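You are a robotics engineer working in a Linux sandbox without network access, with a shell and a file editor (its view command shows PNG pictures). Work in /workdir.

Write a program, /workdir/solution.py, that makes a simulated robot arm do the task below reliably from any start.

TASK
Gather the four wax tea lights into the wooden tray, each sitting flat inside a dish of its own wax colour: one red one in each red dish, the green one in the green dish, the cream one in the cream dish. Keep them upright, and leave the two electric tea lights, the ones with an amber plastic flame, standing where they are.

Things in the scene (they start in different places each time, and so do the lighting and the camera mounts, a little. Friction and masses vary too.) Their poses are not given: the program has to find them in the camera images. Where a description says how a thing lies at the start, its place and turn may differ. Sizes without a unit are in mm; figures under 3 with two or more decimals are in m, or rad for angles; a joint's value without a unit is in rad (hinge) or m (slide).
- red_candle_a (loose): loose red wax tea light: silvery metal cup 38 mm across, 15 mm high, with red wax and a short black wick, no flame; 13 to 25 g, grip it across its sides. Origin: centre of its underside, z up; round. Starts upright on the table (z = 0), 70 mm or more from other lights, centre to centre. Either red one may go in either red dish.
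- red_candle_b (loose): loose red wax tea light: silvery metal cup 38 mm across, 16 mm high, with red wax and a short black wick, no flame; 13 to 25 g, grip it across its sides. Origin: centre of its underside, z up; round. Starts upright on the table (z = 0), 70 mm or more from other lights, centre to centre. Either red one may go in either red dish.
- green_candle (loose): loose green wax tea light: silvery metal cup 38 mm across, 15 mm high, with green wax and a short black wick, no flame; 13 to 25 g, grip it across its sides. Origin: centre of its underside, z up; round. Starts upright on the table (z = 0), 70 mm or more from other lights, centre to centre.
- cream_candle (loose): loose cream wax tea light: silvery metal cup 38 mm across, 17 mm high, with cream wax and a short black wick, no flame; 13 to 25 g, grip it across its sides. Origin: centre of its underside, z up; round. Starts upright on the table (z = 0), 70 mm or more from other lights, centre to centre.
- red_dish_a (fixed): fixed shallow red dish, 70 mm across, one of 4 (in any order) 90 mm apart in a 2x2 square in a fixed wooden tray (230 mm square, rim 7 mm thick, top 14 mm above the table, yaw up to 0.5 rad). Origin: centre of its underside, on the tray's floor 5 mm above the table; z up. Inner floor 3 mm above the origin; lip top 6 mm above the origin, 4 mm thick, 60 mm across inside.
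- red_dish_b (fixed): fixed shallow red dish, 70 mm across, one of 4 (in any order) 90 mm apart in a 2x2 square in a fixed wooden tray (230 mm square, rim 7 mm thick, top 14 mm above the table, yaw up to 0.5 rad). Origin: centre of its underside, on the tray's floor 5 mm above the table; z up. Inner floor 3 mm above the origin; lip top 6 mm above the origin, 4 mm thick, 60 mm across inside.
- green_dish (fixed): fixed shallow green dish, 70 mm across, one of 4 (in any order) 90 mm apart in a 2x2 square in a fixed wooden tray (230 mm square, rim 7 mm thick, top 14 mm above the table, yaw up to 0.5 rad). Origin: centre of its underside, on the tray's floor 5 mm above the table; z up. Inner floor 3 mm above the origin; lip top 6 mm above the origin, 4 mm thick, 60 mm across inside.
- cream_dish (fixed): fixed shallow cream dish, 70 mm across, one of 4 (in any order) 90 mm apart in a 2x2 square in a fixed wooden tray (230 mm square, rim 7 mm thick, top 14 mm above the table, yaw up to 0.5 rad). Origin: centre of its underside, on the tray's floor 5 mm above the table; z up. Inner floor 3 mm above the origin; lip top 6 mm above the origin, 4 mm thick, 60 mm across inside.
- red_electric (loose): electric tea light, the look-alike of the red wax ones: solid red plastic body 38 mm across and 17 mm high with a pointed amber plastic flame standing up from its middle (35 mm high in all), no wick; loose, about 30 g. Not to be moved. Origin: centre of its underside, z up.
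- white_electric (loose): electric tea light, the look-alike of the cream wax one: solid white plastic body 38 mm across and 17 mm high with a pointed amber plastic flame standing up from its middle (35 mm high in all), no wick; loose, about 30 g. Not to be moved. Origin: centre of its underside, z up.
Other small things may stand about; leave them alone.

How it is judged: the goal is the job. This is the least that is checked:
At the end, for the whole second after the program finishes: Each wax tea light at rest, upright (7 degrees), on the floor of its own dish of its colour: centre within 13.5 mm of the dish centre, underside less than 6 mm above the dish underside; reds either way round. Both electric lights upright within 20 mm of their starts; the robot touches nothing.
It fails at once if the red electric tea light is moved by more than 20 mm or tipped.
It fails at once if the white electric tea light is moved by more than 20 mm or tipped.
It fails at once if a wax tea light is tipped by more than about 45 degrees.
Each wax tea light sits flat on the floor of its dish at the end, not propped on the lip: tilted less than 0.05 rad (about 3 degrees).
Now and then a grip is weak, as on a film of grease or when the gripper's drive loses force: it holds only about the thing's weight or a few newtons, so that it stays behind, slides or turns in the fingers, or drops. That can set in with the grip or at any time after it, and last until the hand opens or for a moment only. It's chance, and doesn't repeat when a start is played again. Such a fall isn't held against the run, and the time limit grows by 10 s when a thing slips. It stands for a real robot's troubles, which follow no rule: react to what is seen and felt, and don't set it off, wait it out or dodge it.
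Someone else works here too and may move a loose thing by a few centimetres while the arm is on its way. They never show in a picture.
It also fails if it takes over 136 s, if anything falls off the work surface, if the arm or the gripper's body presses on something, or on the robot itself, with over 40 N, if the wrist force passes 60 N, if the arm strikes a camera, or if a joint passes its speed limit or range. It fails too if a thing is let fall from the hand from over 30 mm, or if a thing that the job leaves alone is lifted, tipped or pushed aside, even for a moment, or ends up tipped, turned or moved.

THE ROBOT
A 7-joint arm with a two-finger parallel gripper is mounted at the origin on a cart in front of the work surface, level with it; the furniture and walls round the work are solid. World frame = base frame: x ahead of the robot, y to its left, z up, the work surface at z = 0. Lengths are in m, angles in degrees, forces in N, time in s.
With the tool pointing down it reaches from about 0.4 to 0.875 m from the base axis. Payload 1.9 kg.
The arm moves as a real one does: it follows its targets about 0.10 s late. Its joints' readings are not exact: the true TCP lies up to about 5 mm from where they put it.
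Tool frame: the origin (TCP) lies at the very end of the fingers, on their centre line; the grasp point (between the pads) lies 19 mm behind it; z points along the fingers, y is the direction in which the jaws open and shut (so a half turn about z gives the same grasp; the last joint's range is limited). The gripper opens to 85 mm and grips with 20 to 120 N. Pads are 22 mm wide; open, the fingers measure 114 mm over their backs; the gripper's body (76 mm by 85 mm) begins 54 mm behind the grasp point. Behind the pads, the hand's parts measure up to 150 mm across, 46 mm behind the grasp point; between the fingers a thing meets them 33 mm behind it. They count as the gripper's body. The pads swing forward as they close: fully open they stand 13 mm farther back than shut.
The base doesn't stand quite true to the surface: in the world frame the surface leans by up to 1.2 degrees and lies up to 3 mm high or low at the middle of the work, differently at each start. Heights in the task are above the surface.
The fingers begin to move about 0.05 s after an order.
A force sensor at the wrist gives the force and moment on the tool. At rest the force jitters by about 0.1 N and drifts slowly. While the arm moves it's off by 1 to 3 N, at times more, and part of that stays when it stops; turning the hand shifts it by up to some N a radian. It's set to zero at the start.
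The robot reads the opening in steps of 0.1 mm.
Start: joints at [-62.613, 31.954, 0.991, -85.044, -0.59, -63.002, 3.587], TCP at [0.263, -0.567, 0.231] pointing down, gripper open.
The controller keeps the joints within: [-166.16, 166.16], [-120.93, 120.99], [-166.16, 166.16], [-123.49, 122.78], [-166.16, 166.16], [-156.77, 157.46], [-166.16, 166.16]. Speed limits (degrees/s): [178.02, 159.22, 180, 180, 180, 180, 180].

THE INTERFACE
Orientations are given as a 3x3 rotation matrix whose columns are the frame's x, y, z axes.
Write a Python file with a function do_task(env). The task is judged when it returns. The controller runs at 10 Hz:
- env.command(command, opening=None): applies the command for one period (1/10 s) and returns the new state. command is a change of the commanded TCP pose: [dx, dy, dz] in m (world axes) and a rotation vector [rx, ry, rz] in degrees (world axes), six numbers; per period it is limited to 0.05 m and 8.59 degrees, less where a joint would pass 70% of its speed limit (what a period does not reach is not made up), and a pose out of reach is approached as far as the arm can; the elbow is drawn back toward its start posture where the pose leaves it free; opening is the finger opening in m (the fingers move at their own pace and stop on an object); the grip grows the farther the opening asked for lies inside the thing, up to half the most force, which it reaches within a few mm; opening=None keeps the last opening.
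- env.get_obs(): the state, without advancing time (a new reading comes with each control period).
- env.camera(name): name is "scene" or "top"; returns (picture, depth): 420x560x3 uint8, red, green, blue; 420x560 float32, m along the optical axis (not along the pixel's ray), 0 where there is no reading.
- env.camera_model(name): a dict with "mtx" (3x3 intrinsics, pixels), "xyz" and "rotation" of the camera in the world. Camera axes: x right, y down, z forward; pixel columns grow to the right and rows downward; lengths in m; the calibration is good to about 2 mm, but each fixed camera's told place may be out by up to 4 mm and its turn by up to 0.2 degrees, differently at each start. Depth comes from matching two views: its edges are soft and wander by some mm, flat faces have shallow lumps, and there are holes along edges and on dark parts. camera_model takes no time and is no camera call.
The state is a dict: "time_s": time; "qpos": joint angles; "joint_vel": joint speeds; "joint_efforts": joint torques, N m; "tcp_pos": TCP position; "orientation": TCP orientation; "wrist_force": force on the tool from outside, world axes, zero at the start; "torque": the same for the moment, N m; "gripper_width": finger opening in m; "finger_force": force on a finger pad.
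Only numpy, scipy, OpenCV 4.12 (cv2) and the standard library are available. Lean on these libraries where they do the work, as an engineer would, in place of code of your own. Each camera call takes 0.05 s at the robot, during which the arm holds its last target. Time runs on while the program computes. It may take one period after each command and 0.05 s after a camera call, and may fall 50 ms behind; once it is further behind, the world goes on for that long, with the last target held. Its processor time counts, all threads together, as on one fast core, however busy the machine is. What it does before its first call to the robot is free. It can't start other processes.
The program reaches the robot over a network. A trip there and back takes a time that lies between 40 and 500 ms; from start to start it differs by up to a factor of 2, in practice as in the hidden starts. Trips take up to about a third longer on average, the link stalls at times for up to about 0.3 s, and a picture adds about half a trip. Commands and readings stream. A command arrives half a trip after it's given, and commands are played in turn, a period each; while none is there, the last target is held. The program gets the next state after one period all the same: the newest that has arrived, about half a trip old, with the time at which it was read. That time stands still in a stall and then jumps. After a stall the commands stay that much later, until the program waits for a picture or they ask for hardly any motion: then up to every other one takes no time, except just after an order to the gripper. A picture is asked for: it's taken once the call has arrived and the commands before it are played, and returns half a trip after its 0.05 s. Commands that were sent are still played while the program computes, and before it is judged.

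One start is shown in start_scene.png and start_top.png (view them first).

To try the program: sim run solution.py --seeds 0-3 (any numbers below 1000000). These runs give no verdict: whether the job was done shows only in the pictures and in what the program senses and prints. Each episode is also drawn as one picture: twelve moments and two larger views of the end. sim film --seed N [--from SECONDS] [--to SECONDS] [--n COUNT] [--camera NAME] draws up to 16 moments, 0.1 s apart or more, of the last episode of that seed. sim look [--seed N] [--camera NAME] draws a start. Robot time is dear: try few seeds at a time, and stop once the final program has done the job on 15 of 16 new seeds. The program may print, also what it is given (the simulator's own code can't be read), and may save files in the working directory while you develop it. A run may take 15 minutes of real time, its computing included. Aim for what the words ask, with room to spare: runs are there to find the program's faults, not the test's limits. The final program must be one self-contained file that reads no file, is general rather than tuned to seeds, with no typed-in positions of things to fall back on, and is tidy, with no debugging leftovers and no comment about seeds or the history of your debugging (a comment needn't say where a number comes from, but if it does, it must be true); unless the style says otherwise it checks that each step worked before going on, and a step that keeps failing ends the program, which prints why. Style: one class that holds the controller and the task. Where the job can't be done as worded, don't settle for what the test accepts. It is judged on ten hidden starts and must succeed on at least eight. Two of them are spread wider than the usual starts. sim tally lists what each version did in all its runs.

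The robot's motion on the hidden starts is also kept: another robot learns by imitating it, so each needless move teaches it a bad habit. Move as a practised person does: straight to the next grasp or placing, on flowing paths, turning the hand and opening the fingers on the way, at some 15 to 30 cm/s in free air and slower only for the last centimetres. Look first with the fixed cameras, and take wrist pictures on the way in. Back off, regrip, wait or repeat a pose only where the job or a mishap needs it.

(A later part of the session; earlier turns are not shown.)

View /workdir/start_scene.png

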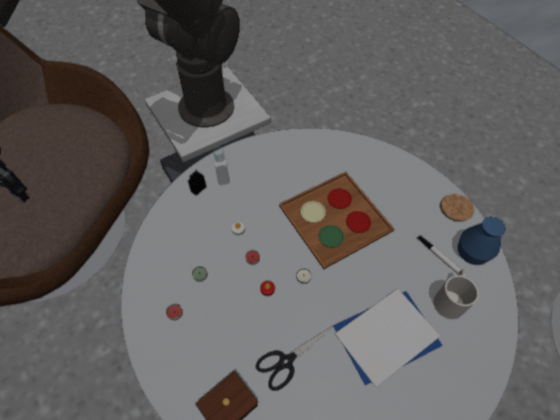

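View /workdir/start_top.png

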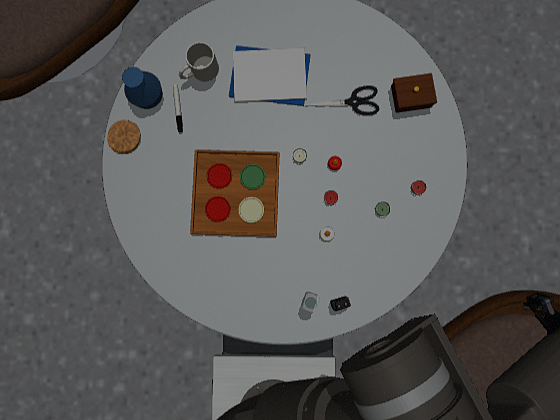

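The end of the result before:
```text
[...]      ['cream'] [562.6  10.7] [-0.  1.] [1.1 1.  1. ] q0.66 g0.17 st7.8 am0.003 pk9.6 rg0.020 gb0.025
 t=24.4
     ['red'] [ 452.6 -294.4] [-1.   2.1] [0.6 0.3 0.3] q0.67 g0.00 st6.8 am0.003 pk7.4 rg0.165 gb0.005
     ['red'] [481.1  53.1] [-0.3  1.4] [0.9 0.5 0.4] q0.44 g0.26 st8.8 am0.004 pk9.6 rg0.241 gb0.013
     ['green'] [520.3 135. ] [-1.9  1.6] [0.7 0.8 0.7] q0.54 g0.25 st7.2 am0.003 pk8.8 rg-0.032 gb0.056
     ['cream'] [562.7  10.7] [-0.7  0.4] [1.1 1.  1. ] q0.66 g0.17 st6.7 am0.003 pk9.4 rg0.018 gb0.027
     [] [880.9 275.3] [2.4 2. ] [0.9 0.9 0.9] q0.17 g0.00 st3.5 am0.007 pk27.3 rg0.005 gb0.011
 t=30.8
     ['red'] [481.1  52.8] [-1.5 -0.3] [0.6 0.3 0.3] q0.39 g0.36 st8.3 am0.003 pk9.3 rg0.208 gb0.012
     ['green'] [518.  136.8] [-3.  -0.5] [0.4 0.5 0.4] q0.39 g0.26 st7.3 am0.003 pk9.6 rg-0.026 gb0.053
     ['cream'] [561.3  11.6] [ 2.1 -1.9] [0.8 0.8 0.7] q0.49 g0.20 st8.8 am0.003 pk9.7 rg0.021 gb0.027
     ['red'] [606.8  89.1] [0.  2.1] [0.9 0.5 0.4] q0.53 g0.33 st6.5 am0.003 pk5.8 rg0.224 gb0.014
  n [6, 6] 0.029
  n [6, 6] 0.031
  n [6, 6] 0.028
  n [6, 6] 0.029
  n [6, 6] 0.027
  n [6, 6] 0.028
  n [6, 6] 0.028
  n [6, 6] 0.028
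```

```bash
cd /workdir; sim run dev.py --seeds 3-9
```

```text
seed 3: ran (34.03 s, 0.33 s of it while the program computed)
  peaks (forces smoothed over 0.04 s; joint_speed as a share of its limit): {'wrist_N': 28.99, 'joint_speed': 0.2}; upsets: ['red_candle_a was moved 25 mm at 1.7 s']
  printed:
    2.9 look True red at [-17.5 -32.8  55. ] yaw -10 unseen ['green', 'electric', 'electric'] moved [('red', [-12.5, 22.8])]
    6.1 feel_down -8.6
    6.9 pick True w36.0 f25.3 lvl 1.9 err [ 0.3 -0.4  0.8]
       level 12.1 faltered False [-0.4  0.1]
    10.2 feel_down None
    12.3 look True red at [-10.  10.  55.] yaw -29 unseen [] moved [('red', [0.2, -5.3]), ('electric', [1.7, 2.5])]
    13.5 pick True w36.1 f27.6 lvl 1.9 err [ 3.4 -0.2  1.5]
       level 12.8 faltered False [-3.2 -1.7]
    16.3 feel_down None
    19.2 look True cream at [-10.  30.  55.] yaw -29 unseen ['green'] moved []
    20.4 pick True w36.0 f26.2 lvl 1.9 err [ 0.2 -1.1  0.9]
       level 12.2 faltered False [-1.2 -2.9]
    23.6 feel_down None
    26.7 look True green at [-10.  20.  55.] yaw -25 unseen ['electric'] moved [('cream', [0.6, -3.4])]
    27.9 pick True w36.0 f27.5 lvl 1.9 err [-0.3 -2.4  1.3]
       level 12.6 faltered False [-1.2 -2.9]
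    31.2 feel_down None
    32.5 look True red at [-96.6  79.5  90. ] yaw -25 unseen [] moved [('green', [2.4, -3.9])]
    All four wax tea lights sit in their dishes.
    file 349099 shift [ 1.6 -0.7]
    final [('cream', [2.8, -2.4]), ('red', [0.3, -2.1]), ('red', [1.0, -4.5]), ('green', [5.0, -2.5])]
seed 4: ran (34.78 s, 0.28 s of it while the program computed)
  peaks (forces smoothed over 0.04 s; joint_speed as a share of its limit): {'wrist_N': 31.59, 'joint_speed': 0.21}
  printed:
    3.3 look True red at [-10.   0.  55.] yaw -20 unseen [] moved []
    7.0 feel_down -6.3
    8.0 pick True w36.1 f24.2 lvl 4.2 err [ 0.4 -0.4  0.8]
       level 12.1 faltered False [-0.5  0.2]
    11.2 feel_down None
    13.2 look True red at [-10.  10.  55.] yaw -29 unseen ['red'] moved []
    14.5 pick True w36.1 f32.5 lvl 4.2 err [ 3.2 -0.1  2. ]
       level 13.3 faltered False [-2.4  1.4]
    16.8 feel_down None
    19.6 look True cream at [-10.  30.  55.] yaw -29 unseen ['electric', 'electric'] moved [('red', [-0.8, -4.4]), ('red', [-2.0, -6.2])]
    20.9 pick True w36.1 f30.0 lvl 4.2 err [ 0.5 -1.1  1. ]
       level 12.3 faltered False [-3.1 -3.4]
    23.9 feel_down None
    26.9 look True green at [-10.  20.  55.] yaw -14 unseen [] moved []
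    28.2 pick True w36.0 f26.1 lvl 4.2 err [-1.  -2.9  1.2]
       level 12.5 faltered False [-2. -4.]
    31.7 feel_down None
    33.3 look True red at [-42.4 131.2  90. ] yaw -14 unseen [] moved []
    All four wax tea lights sit in their dishes.
    file 393602 shift [-1.1 -0.6]
    final [('cream', [0.3, -2.6]), ('red', [-2.2, -6.5]), ('red', [-0.6, -4.5]), ('green', [2.8, 0.7])]
seed 5: ran (56.09 s, 0.46 s of it while the program computed)
  peaks (forces smoothed over 0.04 s; joint_speed as a share of its limit): {'wrist_N': 37.97, 'joint_speed': 0.21}
  printed:
    3.8 look True green at [-10. -10.  55.] yaw 20 unseen [] moved []
    7.3 feel_down -7.8
    8.2 pick True w36.0 f23.9 lvl 2.7 err [ 0.4 -0.5  1. ]
       level 12.3 faltered False [-0.2 -0.1]
    11.7 feel_down None
    14.7 look True cream at [-10.   0.  55.] yaw -9 unseen [] moved [('green', [2.7, -3.8])]
    15.9 pick True w36.1 f26.3 lvl 2.7 err [ 3.4 -1.   2. ]
       level 13.3 faltered False [-2.4 -2.5]
    18.7 feel_down None
    21.6 look True red at [-20.  20.  55.] yaw -20 unseen ['electric'] moved [('cream', [10.6, 6.4])]
    22.9 pick True w36.1 f27.6 lvl 2.7 err [ 1.6 -0.3  1.4]
       level 12.7 faltered False [0.7 3.7]
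    26.1 feel_down None
    27.9 look True cream at [ 3.1 16.6 55. ] yaw -45 unseen ['red', 'green'] moved [('cream', [-3.1, -16.6])]
    No firm grip on the cream light.
    No firm grip on the cream light.
    31.8 pick False w48.8 f0.0 lvl 2.7 err [ 0.1 -0.4  0.9]
    32.7 look True cream at [15.3 -3.7 55. ] yaw -50 unseen ['red', 'green'] moved [('cream', [-15.3, 3.7])]
    35.2 look True red at [-20.  30.  55.] yaw -25 unseen [] moved [('red', [1.6, -7.7])]
    36.4 pick True w36.3 f20.5 lvl 2.7 err [-0.5 -3.2  1.5]
       level 12.8 faltered False [-0.4 -1.5]
    40.1 feel_down None
    41.7 look True red at [24.7 98.2 90. ] yaw -25 unseen [] moved [('red', [-3.2, 0.2]), ('red', [2.2, -3.6]), ('cream', [-3.4, -8.2])]
    43.8 look False cream at [ 0. 10. 55.] yaw -80 unseen ['red', 'red', 'green', 'cream'] moved []
    44.7 look True cream at [-6.6 31.1 70. ] yaw -80 unseen ['red', 'green'] moved [('cream', [6.6, 8.9])]
    45.8 look True red at [52.2 68.  90. ] yaw -80 unseen [] moved [('red', [3.1, -0.5]), ('cream', [-6.1, -9.1])]
    47.4 pick True w36.0 f21.5 lvl 2.7 err [1.  0.4 0.5]
       level 11.8 faltered False [ 0.4 -2. ]
    49.6 feel_down 13.4
    51.3 look True red at [10.  0. 55.] yaw -70 unseen ['red'] moved [('cream', [-3.5, 8.7])]
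    52.5 pick True w36.1 f27.0 lvl 2.7 err [-1.   0.7  0.4]
    The red light slipped out of the hand.
    54.6 look True red at [-7.3 26.1 70. ] yaw -65 unseen [] moved [('red', [-2.7, 3.9])]
    STOP the cream light is not in its dish after 5 tries
    file 352166 shift [ 1. -1.]
    final [('cream', [-1.2, 8.2]), ('red', [-4.8, -9.7]), ('green', [3.2, -3.8]), ('red', [2.0, -3.5])]
seed 6: ran (31.65 s, 0.28 s of it while the program computed)
  peaks (forces smoothed over 0.04 s; joint_speed as a share of its limit): {'wrist_N': 21.5, 'joint_speed': 0.25}
  printed:
    3.2 look True cream at [-60. -30.  55.] yaw -75 unseen [] moved []
    6.3 feel_down -6.3
    7.1 pick True w36.3 f32.9 lvl 4.2 err [-0.2 -0.2  0.4]
       level 11.7 faltered False [-0.   0.1]
    10.1 feel_down None
    12.4 look True red at [-10.  10.  55.] yaw -50 unseen [] moved []
    13.6 pick True w36.0 f24.2 lvl 4.2 err [ 0.6 -4.2  1.5]
       level 12.8 faltered False [-2.3  2.8]
    15.9 feel_down None
    18.3 look True red at [-10.  20.  55.] yaw -40 unseen ['green', 'electric'] moved []
    19.5 pick True w36.0 f26.5 lvl 4.2 err [-0.1 -3.5  1.3]
       level 12.6 faltered False [-1.7  1.4]
    22.2 feel_down None
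    24.7 look True green at [-10.  10.  55.] yaw -35 unseen ['electric'] moved []
    25.9 pick True w36.1 f32.9 lvl 4.2 err [ 0.7 -1.1  1. ]
       level 12.3 faltered False [-1.   0.7]
    28.8 feel_down None
    30.2 look True red at [-77.3 101.   90. ] yaw -35 unseen [] moved []
    All four wax tea lights sit in their dishes.
    file 379835 shift [-0.1  0.9]
    final [('red', [-3.6, -0.7]), ('cream', [1.5, -0.6]), ('red', [-2.5, -2.2]), ('green', [1.2, -1.1])]
seed 7: ran (33.3 s, 0.31 s of it while the program computed)
  peaks (forces smoothed over 0.04 s; joint_speed as a share of its limit): {'wrist_N': 24.64, 'joint_speed': 0.2}
  printed:
    3.0 look True green at [-30. -10.  55.] yaw -10 unseen ['electric'] moved []
    5.1 feel_down -3.4
    5.9 pick True w36.1 f27.8 lvl 7.1 err [ 0.3 -0.4  0.8]
       level 12.1 faltered False [-0.3  0.1]
    9.7 feel_down None
    12.3 look True cream at [-10.  10.  55.] yaw -35 unseen [] moved [('green', [2.7, -3.6])]
    13.5 pick True w36.1 f29.1 lvl 7.1 err [ 1.2 -0.2  1. ]
       level 12.3 faltered False [-0.9  0.6]
    16.1 feel_down None
    19.0 look True red at [-10.  10.  55.] yaw -35 unseen ['electric'] moved []
    20.2 pick True w36.1 f25.9 lvl 7.1 err [ 1.1 -0.8  1.3]
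       level 12.7 faltered False [-1.1  0.8]
    22.7 feel_down None
    25.7 look True red at [-10.  20.  55.] yaw -20 unseen ['electric'] moved [('red', [-1.5, -3.3])]
    26.9 pick True w36.0 f24.7 lvl 7.1 err [-0.6 -2.8  1.6]
       level 12.9 faltered False [-0.4  0.2]
    30.3 feel_down None
    31.9 look True red at [-90.  27.  90.] yaw -20 unseen [] moved []
    All four wax tea lights sit in their dishes.
    file 365382 shift [-1.7  0.3]
    final [('red', [0.8, -2.8]), ('green', [3.9, -3.3]), ('cream', [0.6, 1.7]), ('red', [2.1, -0.5])]
seed 8: ran (37.83 s, 0.3 s of it while the program computed)
  peaks (forces smoothed over 0.04 s; joint_speed as a share of its limit): {'wrist_N': 19.13, 'joint_speed': 0.28}; upsets: ['red_candle_a was moved 16 mm at 7.8 s']
  printed:
    2.9 look True red at [-20.  10.  55.] yaw -29 unseen [] moved []
    6.0 feel_down -7.5
    6.8 pick True w36.1 f26.6 lvl 3.0 err [ 0.2 -0.6  0.7]
       level 12.0 faltered False [-0.4  0.2]
    10.3 feel_down None
    12.8 look False red at [10. 20. 55.] yaw -75 unseen ['red'] moved [('red', [3.9, -2.9])]
    13.6 look True red at [-9.3 36.4 70. ] yaw -75 unseen [] moved [('red', [9.3, 13.6])]
    14.9 pick True w36.0 f25.6 lvl 3.0 err [ 0.1 -0.3  1.4]
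       level 12.7 faltered False [-0.2  0.3]
    17.6 feel_down None
    21.1 look True green at [ 0.  0. 55.] yaw -20 unseen [] moved []
    22.2 pick True w36.1 f28.4 lvl 3.0 err [ 0.6 -0.8  1.1]
       level 12.4 faltered False [-0.8  0.3]
    26.0 feel_down None
    29.6 look True cream at [-10.  10.  55.] yaw -14 unseen [] moved [('green', [2.9, -5.4])]
    30.8 pick True w36.1 f27.3 lvl 3.0 err [-0.5 -1.   1. ]
       level 12.4 faltered False [-0.9 -3. ]
    34.9 feel_down None
    36.4 look True red at [ 46.6 115.5  90. ] yaw -14 unseen [] moved [('green', [-3.4, 3.9])]
    All four wax tea lights sit in their dishes.
    file 360018 shift [ 3.3 -0.9]
    final [('cream', [1.1, 0.8]), ('red', [5.7, -2.5]), ('red', [0.8, -1.5]), ('green', [-0.5, -1.9])]
seed 9: ran (36.25 s, 0.29 s of it while the program computed)
  peaks (forces smoothed over 0.04 s; joint_speed as a share of its limit): {'wrist_N': 17.41, 'joint_speed': 0.18}; upsets: ['red_candle_a was moved 22 mm at 2.2 s']
  printed:
    3.1 look True red at [-20.   0.  55.] yaw -20 unseen ['red'] moved []
    6.7 feel_down -8.6
    7.6 pick True w36.1 f28.1 lvl 1.9 err [ 0.3 -0.5  0.7]
       level 12.0 faltered False [-0.4  0.2]
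    10.8 feel_down None
    13.6 look True cream at [-10.  10.  55.] yaw -20 unseen ['electric'] moved [('red', [-17.8, -10.6])]
    14.9 pick True w36.1 f28.4 lvl 1.9 err [ 0.7 -0.1  1.2]
       level 12.5 faltered False [-0.7  0.2]
    18.1 feel_down None
    20.9 look True green at [-10.  20.  55.] yaw -20 unseen ['electric'] moved []
    22.1 pick True w36.1 f29.8 lvl 1.9 err [ 0.5 -0.8  0.9]
       level 12.3 faltered False [-0.7  0.3]
    25.1 feel_down None
    28.4 look True red at [-10.  10.  55.] yaw -14 unseen [] moved []
    29.7 pick True w36.1 f24.1 lvl 1.9 err [-0.9 -2.6  1.3]
       level 12.6 faltered False [ 0.2 -0.1]
    33.2 feel_down None
    34.8 look True red at [-5.2 15.6 90. ] yaw -14 unseen [] moved [('red', [3.5, -1.2])]
    All four wax tea lights sit in their dishes.
    file 366327 shift [-3.4  0.4]
    final [('cream', [2.6, -1.8]), ('red', [2.1, -0.5]), ('green', [3.9, -0.3]), ('red', [5.6, -0.7])]
seed 3 drawn, picture: /workdir/pics/film_32_3.png
seed 4 drawn, picture: /workdir/pics/film_32_4.png
seed 5 drawn, picture: /workdir/pics/film_32_5.png
seed 6 drawn, picture: /workdir/pics/film_32_6.png
seed 7 drawn, picture: /workdir/pics/film_32_7.png
seed 8 drawn, picture: /workdir/pics/film_32_8.png
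seed 9 drawn, picture: /workdir/pics/film_32_9.png
7 run
```

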